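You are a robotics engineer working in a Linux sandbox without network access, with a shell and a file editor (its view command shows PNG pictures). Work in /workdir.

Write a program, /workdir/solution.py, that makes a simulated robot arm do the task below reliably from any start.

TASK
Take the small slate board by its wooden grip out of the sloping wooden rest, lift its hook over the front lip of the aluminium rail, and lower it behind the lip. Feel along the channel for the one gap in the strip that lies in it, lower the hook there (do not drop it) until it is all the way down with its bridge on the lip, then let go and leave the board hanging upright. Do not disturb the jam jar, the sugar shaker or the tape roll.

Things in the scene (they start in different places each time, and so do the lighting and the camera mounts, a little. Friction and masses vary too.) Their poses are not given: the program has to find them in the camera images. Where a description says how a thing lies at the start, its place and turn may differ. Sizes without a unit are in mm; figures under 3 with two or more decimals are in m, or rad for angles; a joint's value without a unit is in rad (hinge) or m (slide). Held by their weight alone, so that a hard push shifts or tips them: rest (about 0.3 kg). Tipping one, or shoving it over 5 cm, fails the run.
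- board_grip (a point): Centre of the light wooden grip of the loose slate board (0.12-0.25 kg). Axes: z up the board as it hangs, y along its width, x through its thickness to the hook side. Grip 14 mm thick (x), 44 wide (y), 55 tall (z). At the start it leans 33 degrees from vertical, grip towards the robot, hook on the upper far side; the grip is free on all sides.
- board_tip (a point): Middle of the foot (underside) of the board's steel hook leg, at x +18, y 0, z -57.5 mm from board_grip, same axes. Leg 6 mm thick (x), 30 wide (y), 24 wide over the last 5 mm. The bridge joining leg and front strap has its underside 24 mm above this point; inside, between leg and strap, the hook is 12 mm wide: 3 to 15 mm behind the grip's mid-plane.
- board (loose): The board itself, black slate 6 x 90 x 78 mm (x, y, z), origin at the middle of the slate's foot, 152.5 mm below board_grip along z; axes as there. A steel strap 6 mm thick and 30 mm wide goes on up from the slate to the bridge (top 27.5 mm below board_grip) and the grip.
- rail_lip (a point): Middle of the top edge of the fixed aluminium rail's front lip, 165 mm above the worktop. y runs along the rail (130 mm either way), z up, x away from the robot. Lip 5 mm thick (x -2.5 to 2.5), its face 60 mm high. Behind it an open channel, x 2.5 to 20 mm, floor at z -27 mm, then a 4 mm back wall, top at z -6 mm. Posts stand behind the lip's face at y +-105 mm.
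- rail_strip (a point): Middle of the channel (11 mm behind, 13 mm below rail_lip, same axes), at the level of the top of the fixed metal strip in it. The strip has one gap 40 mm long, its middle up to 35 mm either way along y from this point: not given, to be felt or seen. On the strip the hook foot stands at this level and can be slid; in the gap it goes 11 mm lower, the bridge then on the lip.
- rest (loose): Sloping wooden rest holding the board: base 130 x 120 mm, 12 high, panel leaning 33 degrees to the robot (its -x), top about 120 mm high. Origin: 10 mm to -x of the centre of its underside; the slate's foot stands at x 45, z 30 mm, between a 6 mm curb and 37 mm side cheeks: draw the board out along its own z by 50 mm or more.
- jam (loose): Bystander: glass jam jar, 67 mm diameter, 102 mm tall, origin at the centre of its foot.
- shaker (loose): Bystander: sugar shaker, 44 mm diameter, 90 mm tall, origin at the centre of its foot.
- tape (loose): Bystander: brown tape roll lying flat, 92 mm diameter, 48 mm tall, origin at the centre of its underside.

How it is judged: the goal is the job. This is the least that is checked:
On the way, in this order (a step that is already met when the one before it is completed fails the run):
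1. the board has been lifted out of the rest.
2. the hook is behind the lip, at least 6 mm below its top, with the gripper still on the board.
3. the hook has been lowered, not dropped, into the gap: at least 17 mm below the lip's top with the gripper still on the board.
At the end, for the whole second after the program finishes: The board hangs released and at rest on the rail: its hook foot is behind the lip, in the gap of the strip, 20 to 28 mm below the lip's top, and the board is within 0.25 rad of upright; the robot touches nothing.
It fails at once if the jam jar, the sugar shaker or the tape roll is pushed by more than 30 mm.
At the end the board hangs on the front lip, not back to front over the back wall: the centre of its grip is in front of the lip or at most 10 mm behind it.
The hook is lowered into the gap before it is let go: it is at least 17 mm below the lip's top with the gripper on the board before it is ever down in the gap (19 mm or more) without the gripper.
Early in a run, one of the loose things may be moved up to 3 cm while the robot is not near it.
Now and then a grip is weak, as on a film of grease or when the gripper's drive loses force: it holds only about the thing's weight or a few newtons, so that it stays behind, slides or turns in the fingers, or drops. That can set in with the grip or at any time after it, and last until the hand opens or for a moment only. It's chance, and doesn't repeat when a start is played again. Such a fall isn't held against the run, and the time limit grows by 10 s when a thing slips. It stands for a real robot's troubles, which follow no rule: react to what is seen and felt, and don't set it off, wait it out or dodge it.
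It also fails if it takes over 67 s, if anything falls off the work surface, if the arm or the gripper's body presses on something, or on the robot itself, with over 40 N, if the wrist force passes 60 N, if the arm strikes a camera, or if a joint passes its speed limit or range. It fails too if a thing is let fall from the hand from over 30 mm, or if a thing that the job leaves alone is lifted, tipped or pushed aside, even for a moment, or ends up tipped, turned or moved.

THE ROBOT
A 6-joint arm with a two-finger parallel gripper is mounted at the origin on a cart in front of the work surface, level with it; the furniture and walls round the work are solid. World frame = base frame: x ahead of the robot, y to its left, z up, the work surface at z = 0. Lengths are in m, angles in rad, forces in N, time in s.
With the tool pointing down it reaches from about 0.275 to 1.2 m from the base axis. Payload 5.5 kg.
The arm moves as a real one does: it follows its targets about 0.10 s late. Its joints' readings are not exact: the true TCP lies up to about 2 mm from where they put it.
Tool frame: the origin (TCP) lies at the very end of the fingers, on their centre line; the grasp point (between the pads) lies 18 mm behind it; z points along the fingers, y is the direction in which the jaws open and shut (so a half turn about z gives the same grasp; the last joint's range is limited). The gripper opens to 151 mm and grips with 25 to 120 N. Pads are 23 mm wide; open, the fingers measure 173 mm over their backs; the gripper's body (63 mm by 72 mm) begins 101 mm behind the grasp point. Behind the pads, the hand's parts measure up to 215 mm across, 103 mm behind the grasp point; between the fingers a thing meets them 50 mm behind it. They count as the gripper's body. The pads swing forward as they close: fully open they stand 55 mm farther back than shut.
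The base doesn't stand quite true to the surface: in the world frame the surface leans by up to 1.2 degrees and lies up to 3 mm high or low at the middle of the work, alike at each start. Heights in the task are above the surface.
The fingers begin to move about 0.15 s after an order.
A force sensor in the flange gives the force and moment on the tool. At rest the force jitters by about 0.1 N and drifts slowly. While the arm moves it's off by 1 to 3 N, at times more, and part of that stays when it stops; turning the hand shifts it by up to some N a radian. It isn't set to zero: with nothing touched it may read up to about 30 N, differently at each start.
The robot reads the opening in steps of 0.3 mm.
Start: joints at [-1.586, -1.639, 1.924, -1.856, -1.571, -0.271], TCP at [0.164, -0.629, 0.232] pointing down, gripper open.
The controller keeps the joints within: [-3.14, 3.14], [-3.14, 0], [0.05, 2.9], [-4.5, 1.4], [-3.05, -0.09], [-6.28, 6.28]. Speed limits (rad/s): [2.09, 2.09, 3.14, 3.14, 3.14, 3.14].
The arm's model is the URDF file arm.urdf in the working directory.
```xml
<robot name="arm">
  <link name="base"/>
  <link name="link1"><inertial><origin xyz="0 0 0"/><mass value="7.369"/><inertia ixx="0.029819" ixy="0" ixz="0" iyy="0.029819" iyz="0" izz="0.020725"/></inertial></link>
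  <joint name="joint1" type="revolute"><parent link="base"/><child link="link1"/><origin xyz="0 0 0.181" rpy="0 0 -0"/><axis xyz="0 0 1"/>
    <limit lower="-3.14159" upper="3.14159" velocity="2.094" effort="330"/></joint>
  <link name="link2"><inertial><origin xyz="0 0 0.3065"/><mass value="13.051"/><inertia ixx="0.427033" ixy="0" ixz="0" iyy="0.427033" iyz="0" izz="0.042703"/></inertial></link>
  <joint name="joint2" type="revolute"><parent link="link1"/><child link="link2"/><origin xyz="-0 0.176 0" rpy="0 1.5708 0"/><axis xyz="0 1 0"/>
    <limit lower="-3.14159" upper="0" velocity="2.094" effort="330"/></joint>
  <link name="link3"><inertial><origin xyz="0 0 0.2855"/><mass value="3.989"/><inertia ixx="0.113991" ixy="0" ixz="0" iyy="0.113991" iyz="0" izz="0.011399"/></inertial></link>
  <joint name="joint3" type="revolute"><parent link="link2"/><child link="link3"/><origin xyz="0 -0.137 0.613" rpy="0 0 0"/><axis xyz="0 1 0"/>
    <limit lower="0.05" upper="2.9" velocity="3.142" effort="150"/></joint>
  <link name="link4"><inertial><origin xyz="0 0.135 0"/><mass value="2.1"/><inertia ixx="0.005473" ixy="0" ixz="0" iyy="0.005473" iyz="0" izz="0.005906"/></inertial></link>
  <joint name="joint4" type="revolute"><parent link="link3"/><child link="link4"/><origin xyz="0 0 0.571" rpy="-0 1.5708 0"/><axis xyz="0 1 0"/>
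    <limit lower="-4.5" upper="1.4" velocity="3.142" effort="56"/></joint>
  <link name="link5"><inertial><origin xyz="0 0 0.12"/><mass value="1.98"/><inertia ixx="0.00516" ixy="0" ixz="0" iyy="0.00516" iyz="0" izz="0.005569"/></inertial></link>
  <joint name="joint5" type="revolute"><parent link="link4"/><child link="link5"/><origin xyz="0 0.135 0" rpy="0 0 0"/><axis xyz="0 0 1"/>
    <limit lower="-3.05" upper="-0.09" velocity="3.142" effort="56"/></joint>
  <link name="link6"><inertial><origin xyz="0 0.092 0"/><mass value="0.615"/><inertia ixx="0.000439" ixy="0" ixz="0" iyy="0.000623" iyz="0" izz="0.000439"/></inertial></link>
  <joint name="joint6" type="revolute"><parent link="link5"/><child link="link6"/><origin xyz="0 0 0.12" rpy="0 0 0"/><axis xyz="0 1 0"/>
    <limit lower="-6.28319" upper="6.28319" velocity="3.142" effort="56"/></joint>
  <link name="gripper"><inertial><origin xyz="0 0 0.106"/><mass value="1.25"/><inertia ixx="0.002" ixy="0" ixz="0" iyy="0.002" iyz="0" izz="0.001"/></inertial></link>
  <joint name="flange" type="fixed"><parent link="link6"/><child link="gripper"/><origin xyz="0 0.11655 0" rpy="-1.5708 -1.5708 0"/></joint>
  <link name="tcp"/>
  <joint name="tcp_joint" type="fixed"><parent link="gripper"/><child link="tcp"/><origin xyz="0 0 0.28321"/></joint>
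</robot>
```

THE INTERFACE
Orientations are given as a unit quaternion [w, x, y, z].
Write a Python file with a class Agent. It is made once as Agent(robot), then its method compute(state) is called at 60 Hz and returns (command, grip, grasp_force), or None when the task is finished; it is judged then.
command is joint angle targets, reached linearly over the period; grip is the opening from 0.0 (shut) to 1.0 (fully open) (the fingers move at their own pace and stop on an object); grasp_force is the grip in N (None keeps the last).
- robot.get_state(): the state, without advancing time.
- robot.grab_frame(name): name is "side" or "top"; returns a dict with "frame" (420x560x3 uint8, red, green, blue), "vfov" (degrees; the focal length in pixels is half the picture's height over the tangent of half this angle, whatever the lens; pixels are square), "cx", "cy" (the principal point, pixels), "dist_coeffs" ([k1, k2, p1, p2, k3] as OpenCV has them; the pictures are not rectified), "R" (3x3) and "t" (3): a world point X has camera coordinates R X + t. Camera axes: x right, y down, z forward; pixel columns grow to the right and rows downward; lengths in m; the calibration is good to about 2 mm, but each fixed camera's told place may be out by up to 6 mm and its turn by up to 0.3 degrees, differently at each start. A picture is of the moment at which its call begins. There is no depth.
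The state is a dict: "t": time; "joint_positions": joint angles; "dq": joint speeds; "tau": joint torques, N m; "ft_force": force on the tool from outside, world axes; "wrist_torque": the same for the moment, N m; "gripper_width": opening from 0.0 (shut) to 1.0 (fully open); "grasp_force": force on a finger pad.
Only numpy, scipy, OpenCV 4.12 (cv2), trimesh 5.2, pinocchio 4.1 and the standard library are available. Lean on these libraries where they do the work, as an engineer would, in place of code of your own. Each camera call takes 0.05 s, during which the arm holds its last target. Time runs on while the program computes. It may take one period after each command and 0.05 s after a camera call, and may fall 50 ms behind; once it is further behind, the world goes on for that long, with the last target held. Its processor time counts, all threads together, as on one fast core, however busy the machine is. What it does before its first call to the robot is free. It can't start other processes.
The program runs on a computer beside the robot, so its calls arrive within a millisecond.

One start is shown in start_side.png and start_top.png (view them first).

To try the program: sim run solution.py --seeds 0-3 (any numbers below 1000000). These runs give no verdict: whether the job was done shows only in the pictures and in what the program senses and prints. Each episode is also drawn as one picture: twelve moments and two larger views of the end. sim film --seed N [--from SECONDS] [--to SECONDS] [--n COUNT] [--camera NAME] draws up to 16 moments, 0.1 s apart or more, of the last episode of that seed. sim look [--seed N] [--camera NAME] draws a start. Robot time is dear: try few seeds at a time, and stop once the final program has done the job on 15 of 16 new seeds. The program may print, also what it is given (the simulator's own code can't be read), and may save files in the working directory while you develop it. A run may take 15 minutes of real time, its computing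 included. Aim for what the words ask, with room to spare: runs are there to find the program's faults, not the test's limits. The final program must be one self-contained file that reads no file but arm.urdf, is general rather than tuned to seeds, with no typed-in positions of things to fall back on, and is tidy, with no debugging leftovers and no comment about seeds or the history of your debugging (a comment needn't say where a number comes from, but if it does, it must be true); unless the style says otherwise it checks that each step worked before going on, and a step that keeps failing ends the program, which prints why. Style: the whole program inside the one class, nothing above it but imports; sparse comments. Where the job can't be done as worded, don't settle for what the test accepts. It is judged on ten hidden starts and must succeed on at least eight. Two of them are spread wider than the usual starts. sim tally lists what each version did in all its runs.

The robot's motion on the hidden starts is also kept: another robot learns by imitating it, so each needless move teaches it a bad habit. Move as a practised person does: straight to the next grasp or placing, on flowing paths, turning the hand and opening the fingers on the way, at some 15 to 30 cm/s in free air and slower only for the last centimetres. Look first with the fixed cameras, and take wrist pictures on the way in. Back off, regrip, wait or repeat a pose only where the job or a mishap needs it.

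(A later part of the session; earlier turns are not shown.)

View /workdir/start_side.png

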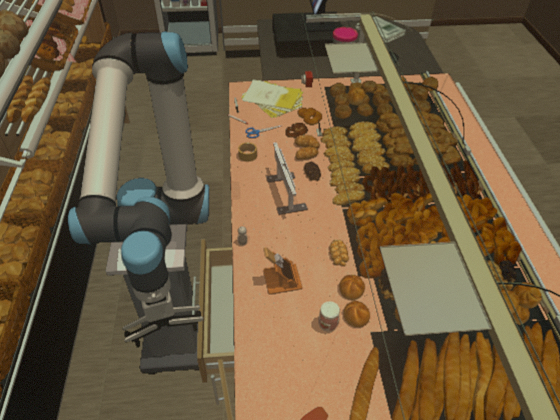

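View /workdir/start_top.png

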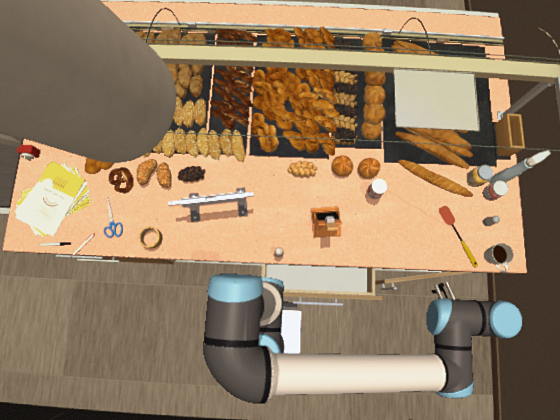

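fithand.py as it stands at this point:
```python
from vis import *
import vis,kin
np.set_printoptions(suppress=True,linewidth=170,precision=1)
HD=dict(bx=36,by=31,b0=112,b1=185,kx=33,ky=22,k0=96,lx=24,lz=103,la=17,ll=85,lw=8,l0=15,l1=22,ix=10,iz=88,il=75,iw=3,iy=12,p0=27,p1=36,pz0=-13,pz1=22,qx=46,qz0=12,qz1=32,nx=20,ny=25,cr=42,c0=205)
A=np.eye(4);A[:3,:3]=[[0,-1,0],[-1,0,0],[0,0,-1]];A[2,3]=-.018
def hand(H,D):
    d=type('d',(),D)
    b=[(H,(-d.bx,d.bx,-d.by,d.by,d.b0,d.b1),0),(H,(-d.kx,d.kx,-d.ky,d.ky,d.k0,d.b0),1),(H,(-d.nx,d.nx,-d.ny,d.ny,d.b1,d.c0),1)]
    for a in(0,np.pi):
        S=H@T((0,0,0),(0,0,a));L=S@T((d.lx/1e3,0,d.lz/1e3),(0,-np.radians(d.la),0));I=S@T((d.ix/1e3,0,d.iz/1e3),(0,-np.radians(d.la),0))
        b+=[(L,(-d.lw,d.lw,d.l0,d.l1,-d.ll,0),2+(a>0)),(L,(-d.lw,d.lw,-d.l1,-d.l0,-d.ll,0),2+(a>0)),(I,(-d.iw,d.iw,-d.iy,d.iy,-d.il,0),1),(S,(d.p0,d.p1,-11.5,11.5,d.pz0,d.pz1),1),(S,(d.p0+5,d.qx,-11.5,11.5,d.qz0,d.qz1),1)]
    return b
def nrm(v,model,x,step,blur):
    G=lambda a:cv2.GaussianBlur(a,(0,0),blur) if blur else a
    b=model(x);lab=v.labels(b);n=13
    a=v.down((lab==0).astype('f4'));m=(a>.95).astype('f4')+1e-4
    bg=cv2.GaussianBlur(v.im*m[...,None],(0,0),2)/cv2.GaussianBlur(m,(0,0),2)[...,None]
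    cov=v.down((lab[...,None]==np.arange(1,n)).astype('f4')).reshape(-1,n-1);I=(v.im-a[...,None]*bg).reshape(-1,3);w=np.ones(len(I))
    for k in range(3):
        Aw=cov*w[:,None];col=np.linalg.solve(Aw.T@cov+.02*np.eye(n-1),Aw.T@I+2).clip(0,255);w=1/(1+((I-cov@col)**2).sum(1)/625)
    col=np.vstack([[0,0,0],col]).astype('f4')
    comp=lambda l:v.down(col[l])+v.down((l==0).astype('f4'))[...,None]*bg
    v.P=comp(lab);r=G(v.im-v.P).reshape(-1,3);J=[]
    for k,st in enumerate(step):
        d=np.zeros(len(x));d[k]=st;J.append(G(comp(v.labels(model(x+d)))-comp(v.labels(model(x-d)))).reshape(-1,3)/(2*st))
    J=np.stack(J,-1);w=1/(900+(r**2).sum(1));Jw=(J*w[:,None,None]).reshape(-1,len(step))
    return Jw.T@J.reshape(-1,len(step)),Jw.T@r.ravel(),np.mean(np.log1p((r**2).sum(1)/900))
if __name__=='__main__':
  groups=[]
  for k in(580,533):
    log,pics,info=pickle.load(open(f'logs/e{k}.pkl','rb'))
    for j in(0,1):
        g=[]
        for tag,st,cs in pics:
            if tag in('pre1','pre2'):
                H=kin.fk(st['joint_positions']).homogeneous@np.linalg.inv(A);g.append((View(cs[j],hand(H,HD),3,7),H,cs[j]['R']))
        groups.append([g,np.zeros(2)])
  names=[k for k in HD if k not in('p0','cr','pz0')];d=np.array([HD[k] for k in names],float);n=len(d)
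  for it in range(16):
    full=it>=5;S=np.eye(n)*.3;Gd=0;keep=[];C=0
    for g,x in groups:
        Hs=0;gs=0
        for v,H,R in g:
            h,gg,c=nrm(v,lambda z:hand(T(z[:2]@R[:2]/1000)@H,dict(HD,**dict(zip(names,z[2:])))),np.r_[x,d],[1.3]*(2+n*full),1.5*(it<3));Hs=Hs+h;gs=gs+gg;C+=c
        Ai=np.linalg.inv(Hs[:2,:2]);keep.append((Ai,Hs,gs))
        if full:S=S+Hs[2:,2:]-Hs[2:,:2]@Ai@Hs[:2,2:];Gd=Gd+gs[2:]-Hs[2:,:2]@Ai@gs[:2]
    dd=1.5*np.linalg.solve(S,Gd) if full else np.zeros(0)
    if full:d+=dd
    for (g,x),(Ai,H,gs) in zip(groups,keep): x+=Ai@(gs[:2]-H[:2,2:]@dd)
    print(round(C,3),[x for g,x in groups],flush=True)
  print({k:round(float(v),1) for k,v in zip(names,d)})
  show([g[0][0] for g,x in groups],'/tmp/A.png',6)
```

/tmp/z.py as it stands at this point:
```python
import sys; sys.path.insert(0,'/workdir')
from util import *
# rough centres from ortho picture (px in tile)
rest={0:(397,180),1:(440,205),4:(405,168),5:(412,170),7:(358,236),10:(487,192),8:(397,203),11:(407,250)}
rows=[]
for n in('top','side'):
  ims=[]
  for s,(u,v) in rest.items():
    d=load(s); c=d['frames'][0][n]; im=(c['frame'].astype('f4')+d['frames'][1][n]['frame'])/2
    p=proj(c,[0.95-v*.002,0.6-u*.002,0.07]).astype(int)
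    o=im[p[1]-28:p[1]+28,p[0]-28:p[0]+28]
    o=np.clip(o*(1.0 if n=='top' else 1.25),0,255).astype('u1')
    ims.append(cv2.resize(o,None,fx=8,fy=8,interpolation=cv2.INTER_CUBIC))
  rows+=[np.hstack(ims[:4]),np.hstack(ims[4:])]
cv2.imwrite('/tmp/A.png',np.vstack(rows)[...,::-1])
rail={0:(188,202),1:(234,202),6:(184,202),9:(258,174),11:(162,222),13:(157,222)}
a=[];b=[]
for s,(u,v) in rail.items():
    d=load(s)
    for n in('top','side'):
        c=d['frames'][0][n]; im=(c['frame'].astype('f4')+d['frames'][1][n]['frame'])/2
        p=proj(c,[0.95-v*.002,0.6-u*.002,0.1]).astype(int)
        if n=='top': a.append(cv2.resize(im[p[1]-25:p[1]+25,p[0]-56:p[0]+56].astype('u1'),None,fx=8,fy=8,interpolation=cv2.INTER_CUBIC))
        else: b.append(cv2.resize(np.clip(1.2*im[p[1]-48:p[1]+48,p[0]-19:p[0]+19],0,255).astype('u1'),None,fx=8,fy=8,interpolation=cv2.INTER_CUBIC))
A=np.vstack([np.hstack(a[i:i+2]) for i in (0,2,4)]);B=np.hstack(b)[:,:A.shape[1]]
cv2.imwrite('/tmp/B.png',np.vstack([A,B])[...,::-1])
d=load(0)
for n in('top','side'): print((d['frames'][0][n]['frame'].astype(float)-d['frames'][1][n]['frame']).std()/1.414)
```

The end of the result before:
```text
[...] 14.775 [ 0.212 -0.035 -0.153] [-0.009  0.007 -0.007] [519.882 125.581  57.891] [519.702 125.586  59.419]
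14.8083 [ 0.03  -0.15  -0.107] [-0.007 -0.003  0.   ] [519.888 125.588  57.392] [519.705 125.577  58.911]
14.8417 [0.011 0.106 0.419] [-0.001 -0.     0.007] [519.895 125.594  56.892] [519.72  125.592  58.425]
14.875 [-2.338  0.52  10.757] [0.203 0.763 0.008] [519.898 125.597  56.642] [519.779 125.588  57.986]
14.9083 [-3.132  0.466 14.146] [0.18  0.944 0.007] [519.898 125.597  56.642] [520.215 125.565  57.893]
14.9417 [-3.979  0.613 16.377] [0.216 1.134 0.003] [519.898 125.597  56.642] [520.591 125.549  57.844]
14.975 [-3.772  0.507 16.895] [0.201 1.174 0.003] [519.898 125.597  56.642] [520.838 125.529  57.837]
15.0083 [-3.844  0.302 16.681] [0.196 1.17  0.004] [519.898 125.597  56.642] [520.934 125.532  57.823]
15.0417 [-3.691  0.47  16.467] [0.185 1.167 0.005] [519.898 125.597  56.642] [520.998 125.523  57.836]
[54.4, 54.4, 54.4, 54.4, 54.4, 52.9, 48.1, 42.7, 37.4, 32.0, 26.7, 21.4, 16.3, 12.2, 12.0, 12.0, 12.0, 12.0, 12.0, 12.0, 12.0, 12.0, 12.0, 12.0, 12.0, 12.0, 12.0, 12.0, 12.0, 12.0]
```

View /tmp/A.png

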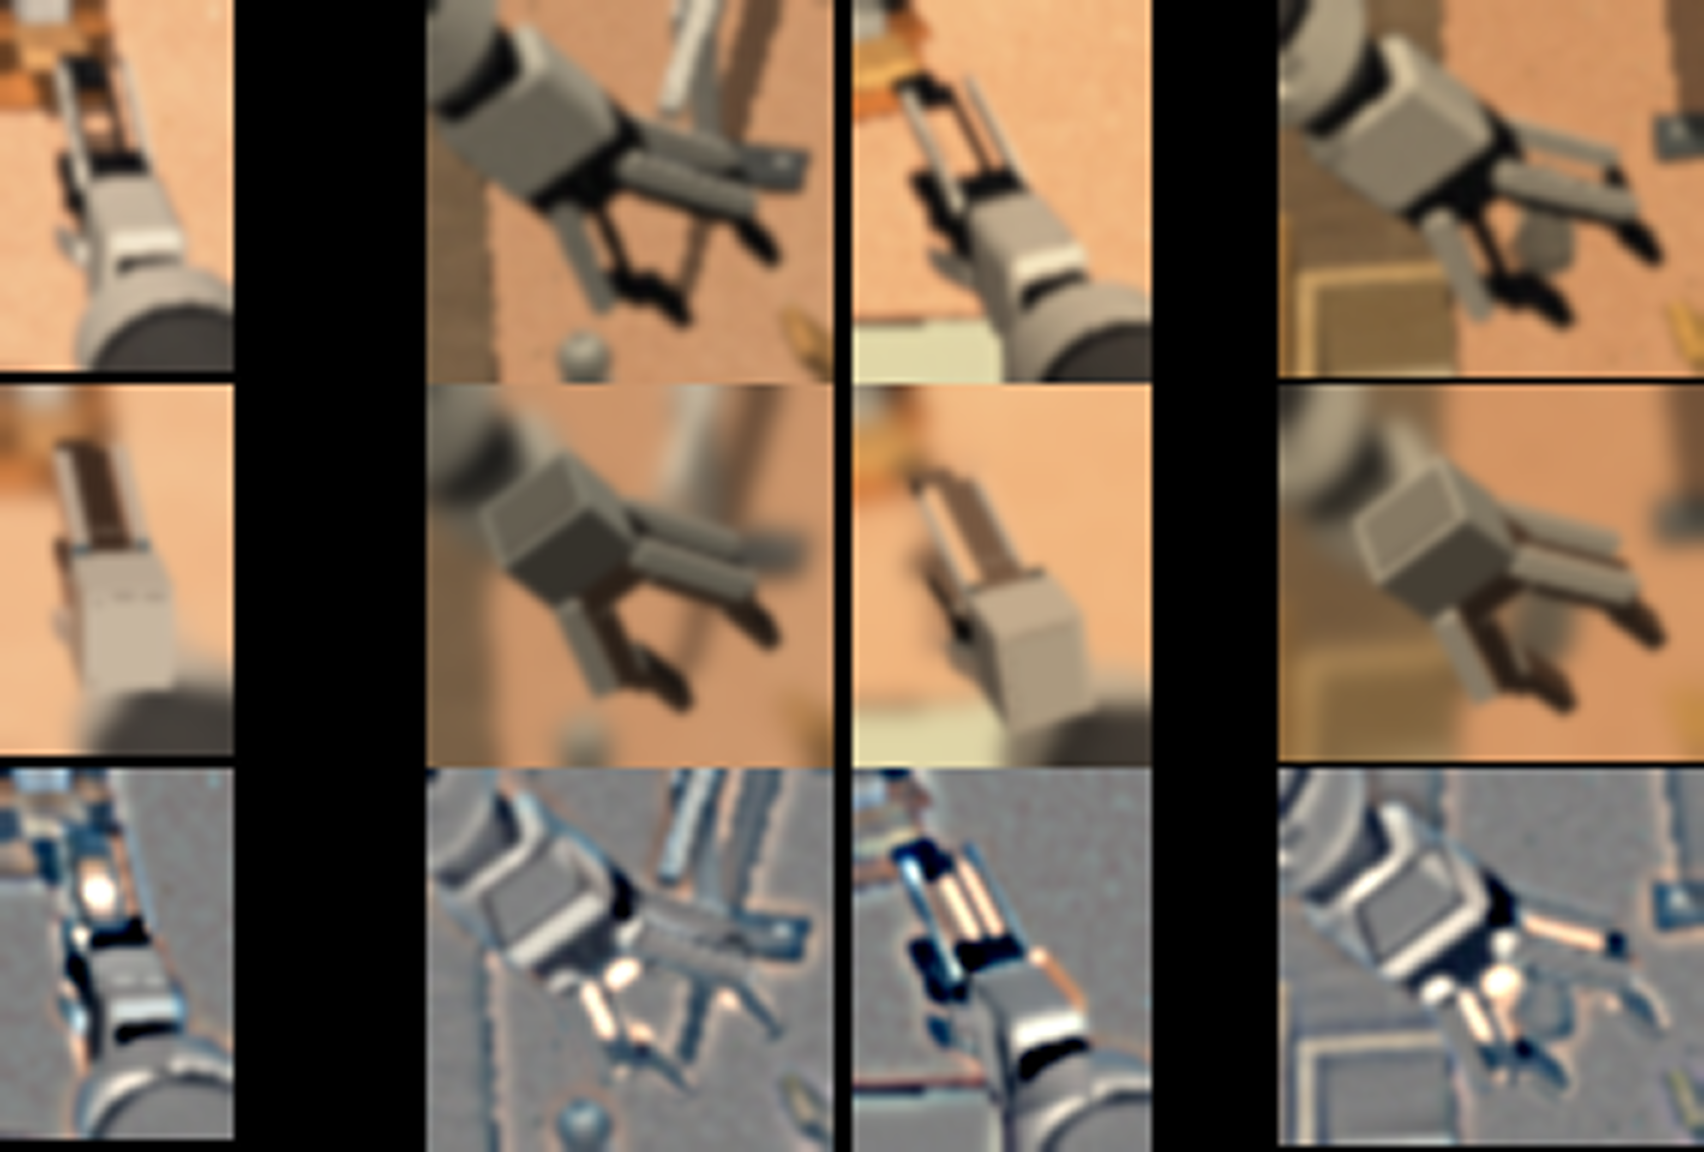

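```bash
cd /workdir; cat > /tmp/rect.py <<'E'
import sys;sys.path.insert(0,'/workdir')
from fithand import *
out=[]
for k,s in((580,0),(533,1)):
    log,pics,info=pickle.load(open(f'logs/e{k}.pkl','rb'))
    tag,st,cs=pics[1];H=kin.fk(st['joint_positions']).homogeneous@np.linalg.inv(A)
    for j,n,pl in((1,'side',-28),(1,'side',-8),(0,'top',38)):
        c=dict(cs[j]);c['R'],c['t']=CE[s,n]
        a,z=np.meshgrid(np.arange(-80,80,1/3.5),np.arange(240,-40,-1/3.5))
        P=np.stack([a,0*a+pl,z] if j else [0*a+pl,a,z],-1)/1000@H[:3,:3].T+H[:3,3];uv=proj(c,P).astype('f4')
        o=cv2.remap(c['frame'],uv[...,0],uv[...,1],cv2.INTER_CUBIC);o=np.clip(o*(1+.4*j),0,255).astype('u1')
        for q in range(-80,80,20): o[:,int((q+80)*3.5)][::4]=(0,255,0);cv2.putText(o,str(q),(int((q+80)*3.5),12),0,.45,(0,0,255))
        for q in range(-20,240,20): o[int((240-q)*3.5)][::4]=(0,255,0);cv2.putText(o,str(q),(0,int((240-q)*3.5)),0,.45,(0,0,255))
        out.append(o)
cv2.imwrite('/tmp/A.png',np.vstack([np.hstack(out[:3]),np.hstack(out[3:])])[...,::-1])
E
python /tmp/rect.py
```

View /tmp/A.png

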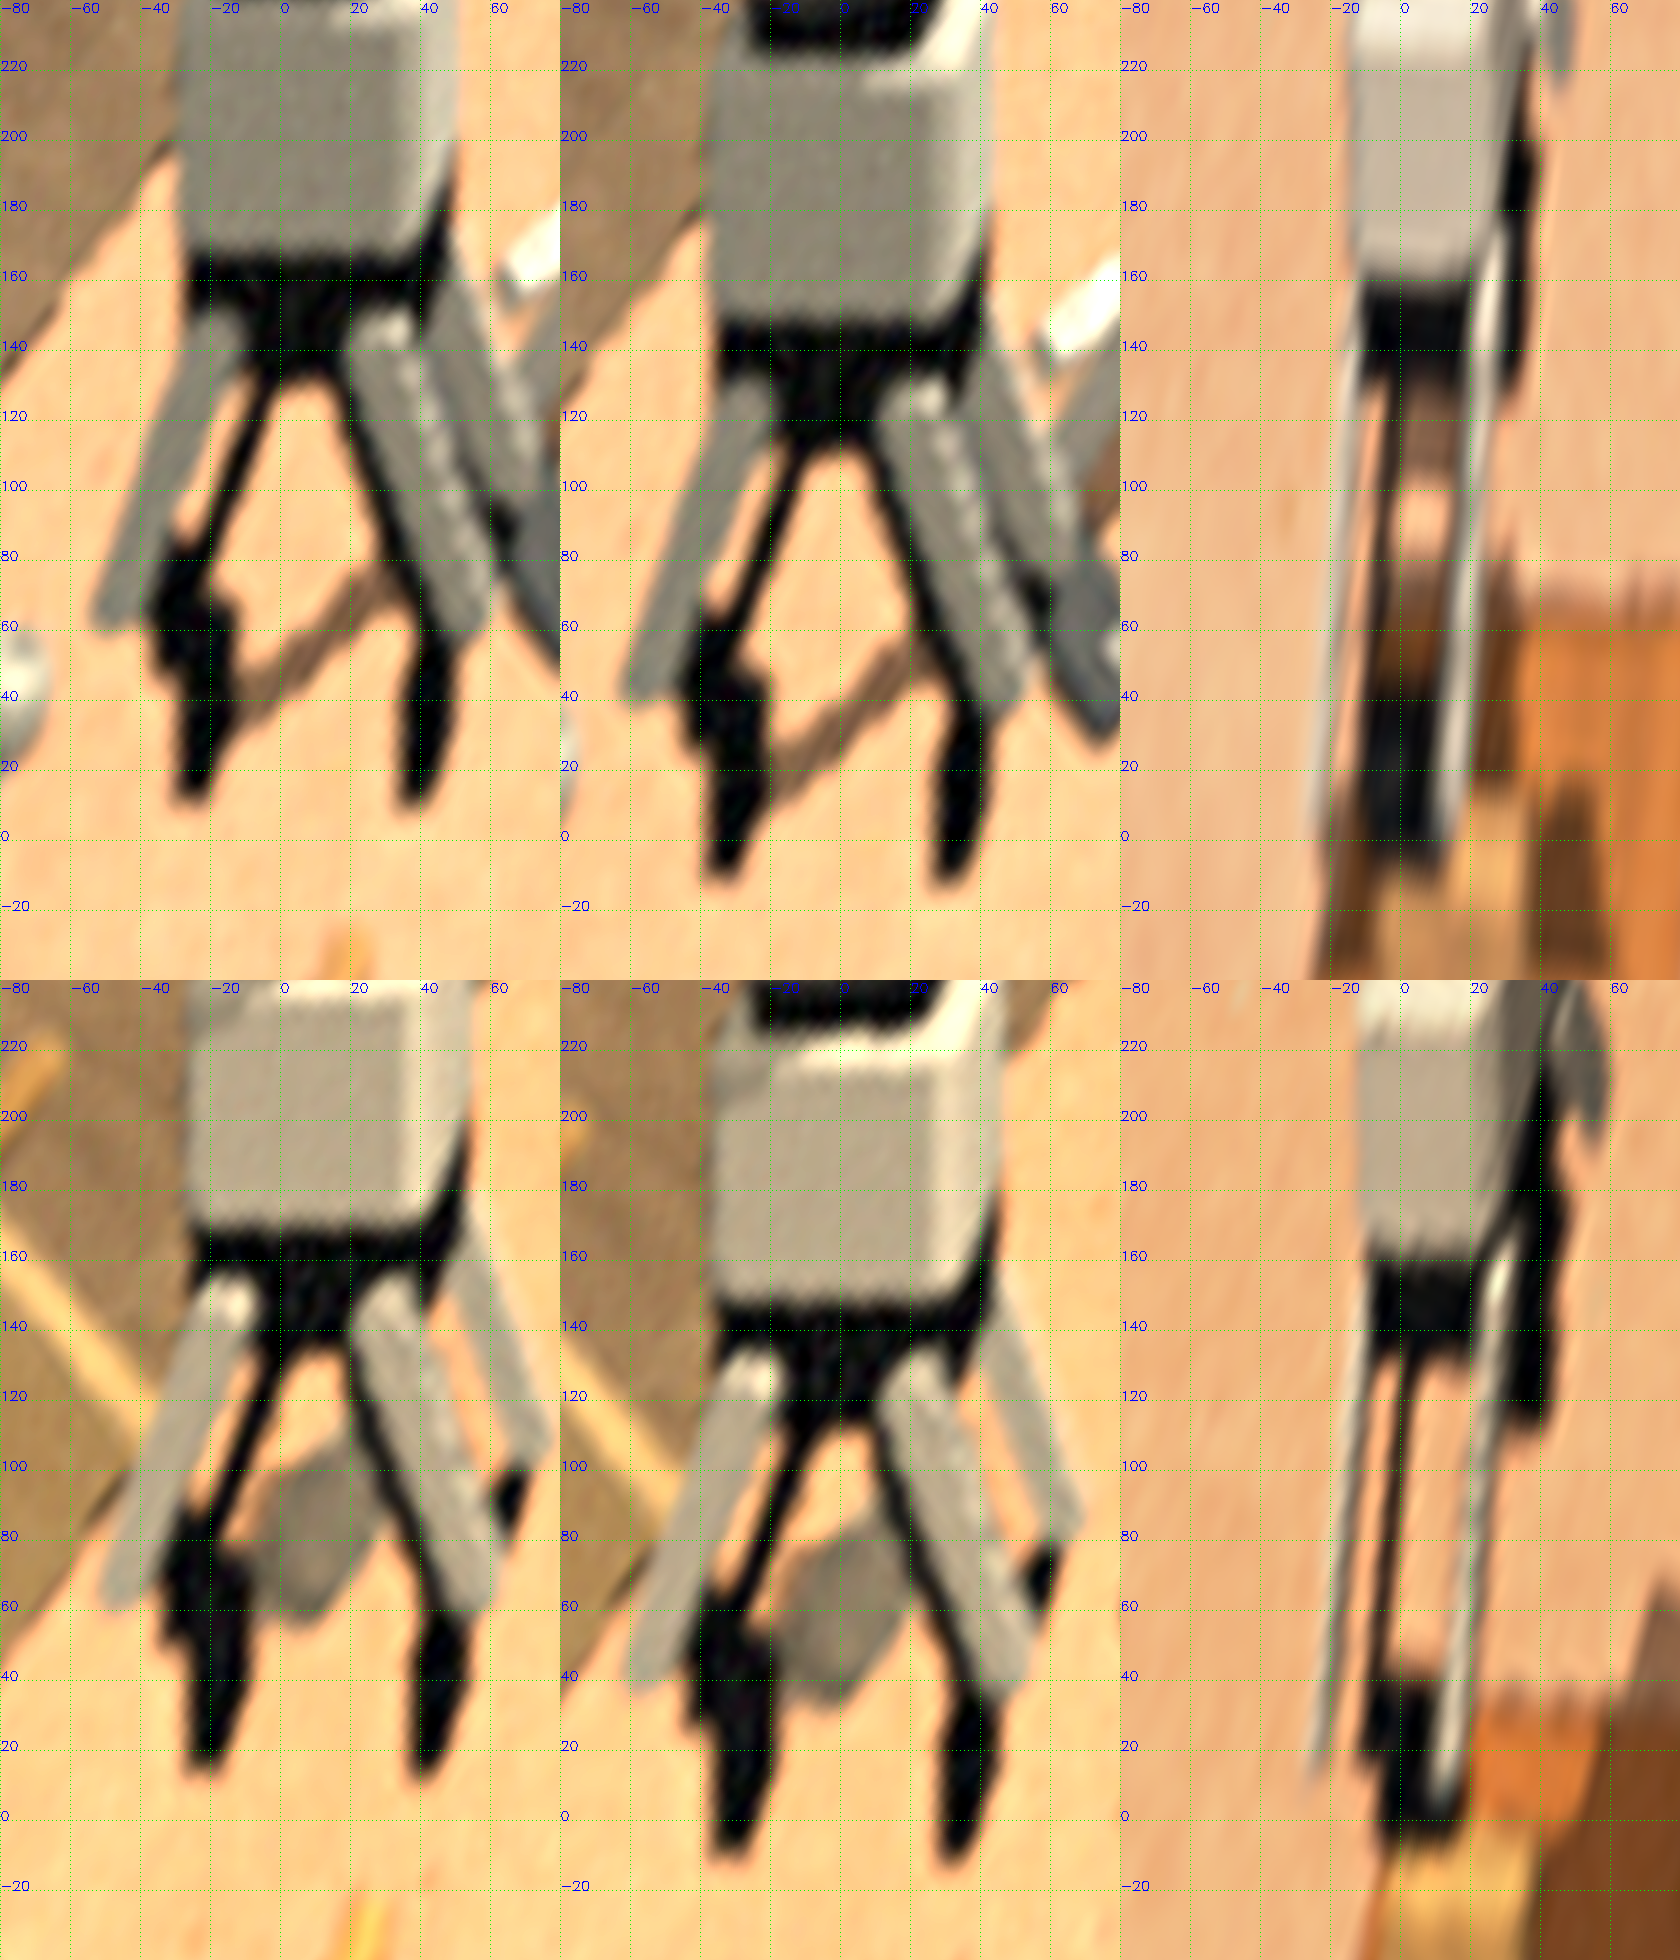

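```bash
cd /workdir; python - <<'E'
import re
s=open('fithand.py').read()
s=re.sub(r"HD=dict\(.*","HD=dict(bx=35,by=20,b0=160,b1=230,kx=33,ky=17,k0=125,lx=20,lz=143,la=19,ll=98,lw=7,l0=17,l1=21,ix=9,iz=125,il=75,iw=3,iy=4,p0=27,p1=36,pz0=-12,pz1=40,qx=43,qz0=25,qz1=60,nx=24,ny=14,cr=42,c0=245,q0=32,qy=10)",s)
s=s.replace("(d.p0+5,d.qx,-11.5,11.5,","(d.q0,d.qx,-d.qy,d.qy,").replace("for k in(580,533):","for k,sd in((580,0),(533,1)):").replace("                H=kin","                cs[j]['R'],cs[j]['t']=CE[sd,('top','side')[j]];H=kin").replace("full=it>=5","full=it>=2").replace("range(16)","range(20)").replace("1.5*(it<3)","1.*(it<5)")
open('fithand.py','w').write(s)
E
OMP_NUM_THREADS=1 python fithand.py
```

View /tmp/A.png

```text
2.302 [array([-1. , -0.5]), array([-0.2, -0.1]), array([-1.8, -0. ]), array([-0.1, -1. ])]
2.151 [array([-1.7, -0.7]), array([-0.3, -0.1]), array([-3. , -0.1]), array([-0.2, -1.5])]
2.094 [array([-2. ,  0.1]), array([-2.1, -1.5]), array([-3.5,  1.2]), array([-1.8, -2.9])]
1.792 [array([-2.4, -0.1]), array([-2.9, -2. ]), array([-3.9,  1.4]), array([-2.3, -3.4])]
1.723 [array([-2.5, -0.1]), array([-3.1, -2.2]), array([-4.1,  1.4]), array([-2.5, -3.6])]
2.431 [array([-2.6, -0.1]), array([-3.1, -2.3]), array([-3.9,  1.5]), array([-2.6, -3.7])]
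2.438 [array([-2.7, -0.1]), array([-3.1, -2.3]), array([-3.9,  1.5]), array([-2.6, -3.7])]
2.436 [array([-2.7, -0. ]), array([-3.2, -2.4]), array([-3.7,  1.6]), array([-2.6, -3.8])]
2.455 [array([-2.8, -0. ]), array([-3.2, -2.5]), array([-3.7,  1.6]), array([-2.6, -3.9])]
2.455 [array([-2.8, -0.1]), array([-3.2, -2.5]), array([-3.6,  1.5]), array([-2.6, -3.9])]
2.476 [array([-2.8, -0.2]), array([-3. , -2.3]), array([-3.7,  1.4]), array([-2.4, -3.7])]
2.479 [array([-2.7, -0.2]), array([-3. , -2.3]), array([-3.7,  1.4]), array([-2.4, -3.7])]
2.473 [array([-2.7, -0.3]), array([-2.9, -2.2]), array([-3.7,  1.3]), array([-2.2, -3.6])]
2.458 [array([-2.6, -0.3]), array([-2.9, -2.3]), array([-3.7,  1.2]), array([-2.2, -3.6])]
2.435 [array([-2.6, -0.3]), array([-2.9, -2.4]), array([-3.6,  1.3]), array([-2.3, -3.7])]
2.42 [array([-2.5, -0.2]), array([-2.9, -2.5]), array([-3.5,  1.3]), array([-2.3, -3.8])]
2.42 [array([-2.5, -0.2]), array([-3. , -2.6]), array([-3.5,  1.3]), array([-2.4, -3.8])]
2.419 [array([-2.5, -0.2]), array([-3. , -2.6]), array([-3.5,  1.4]), array([-2.4, -3.8])]
2.419 [array([-2.5, -0.2]), array([-3. , -2.6]), array([-3.5,  1.3]), array([-2.4, -3.8])]
2.424 [array([-2.5, -0.2]), array([-2.9, -2.5]), array([-3.6,  1.3]), array([-2.3, -3.7])]
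{'bx': 33.2, 'by': 18.7, 'b0': 153.8, 'b1': 223.1, 'kx': 32.7, 'ky': 17.0, 'k0': 115.0, 'lx': 21.0, 'lz': 135.0, 'la': 19.7, 'll': 92.7, 'lw': 8.0, 'l0': 15.9, 'l1': 21.1, 'ix': 3.2, 'iz': 130.5, 'il': 88.1, 'iw': 3.1, 'iy': -13.5, 'p1': 37.1, 'pz1': 22.9, 'qx': 44.8, 'qz0': 23.9, 'qz1': 63.8, 'nx': 23.4, 'ny': 14.1, 'c0': 243.1, 'q0': 30.5, 'qy': 11.4}
```

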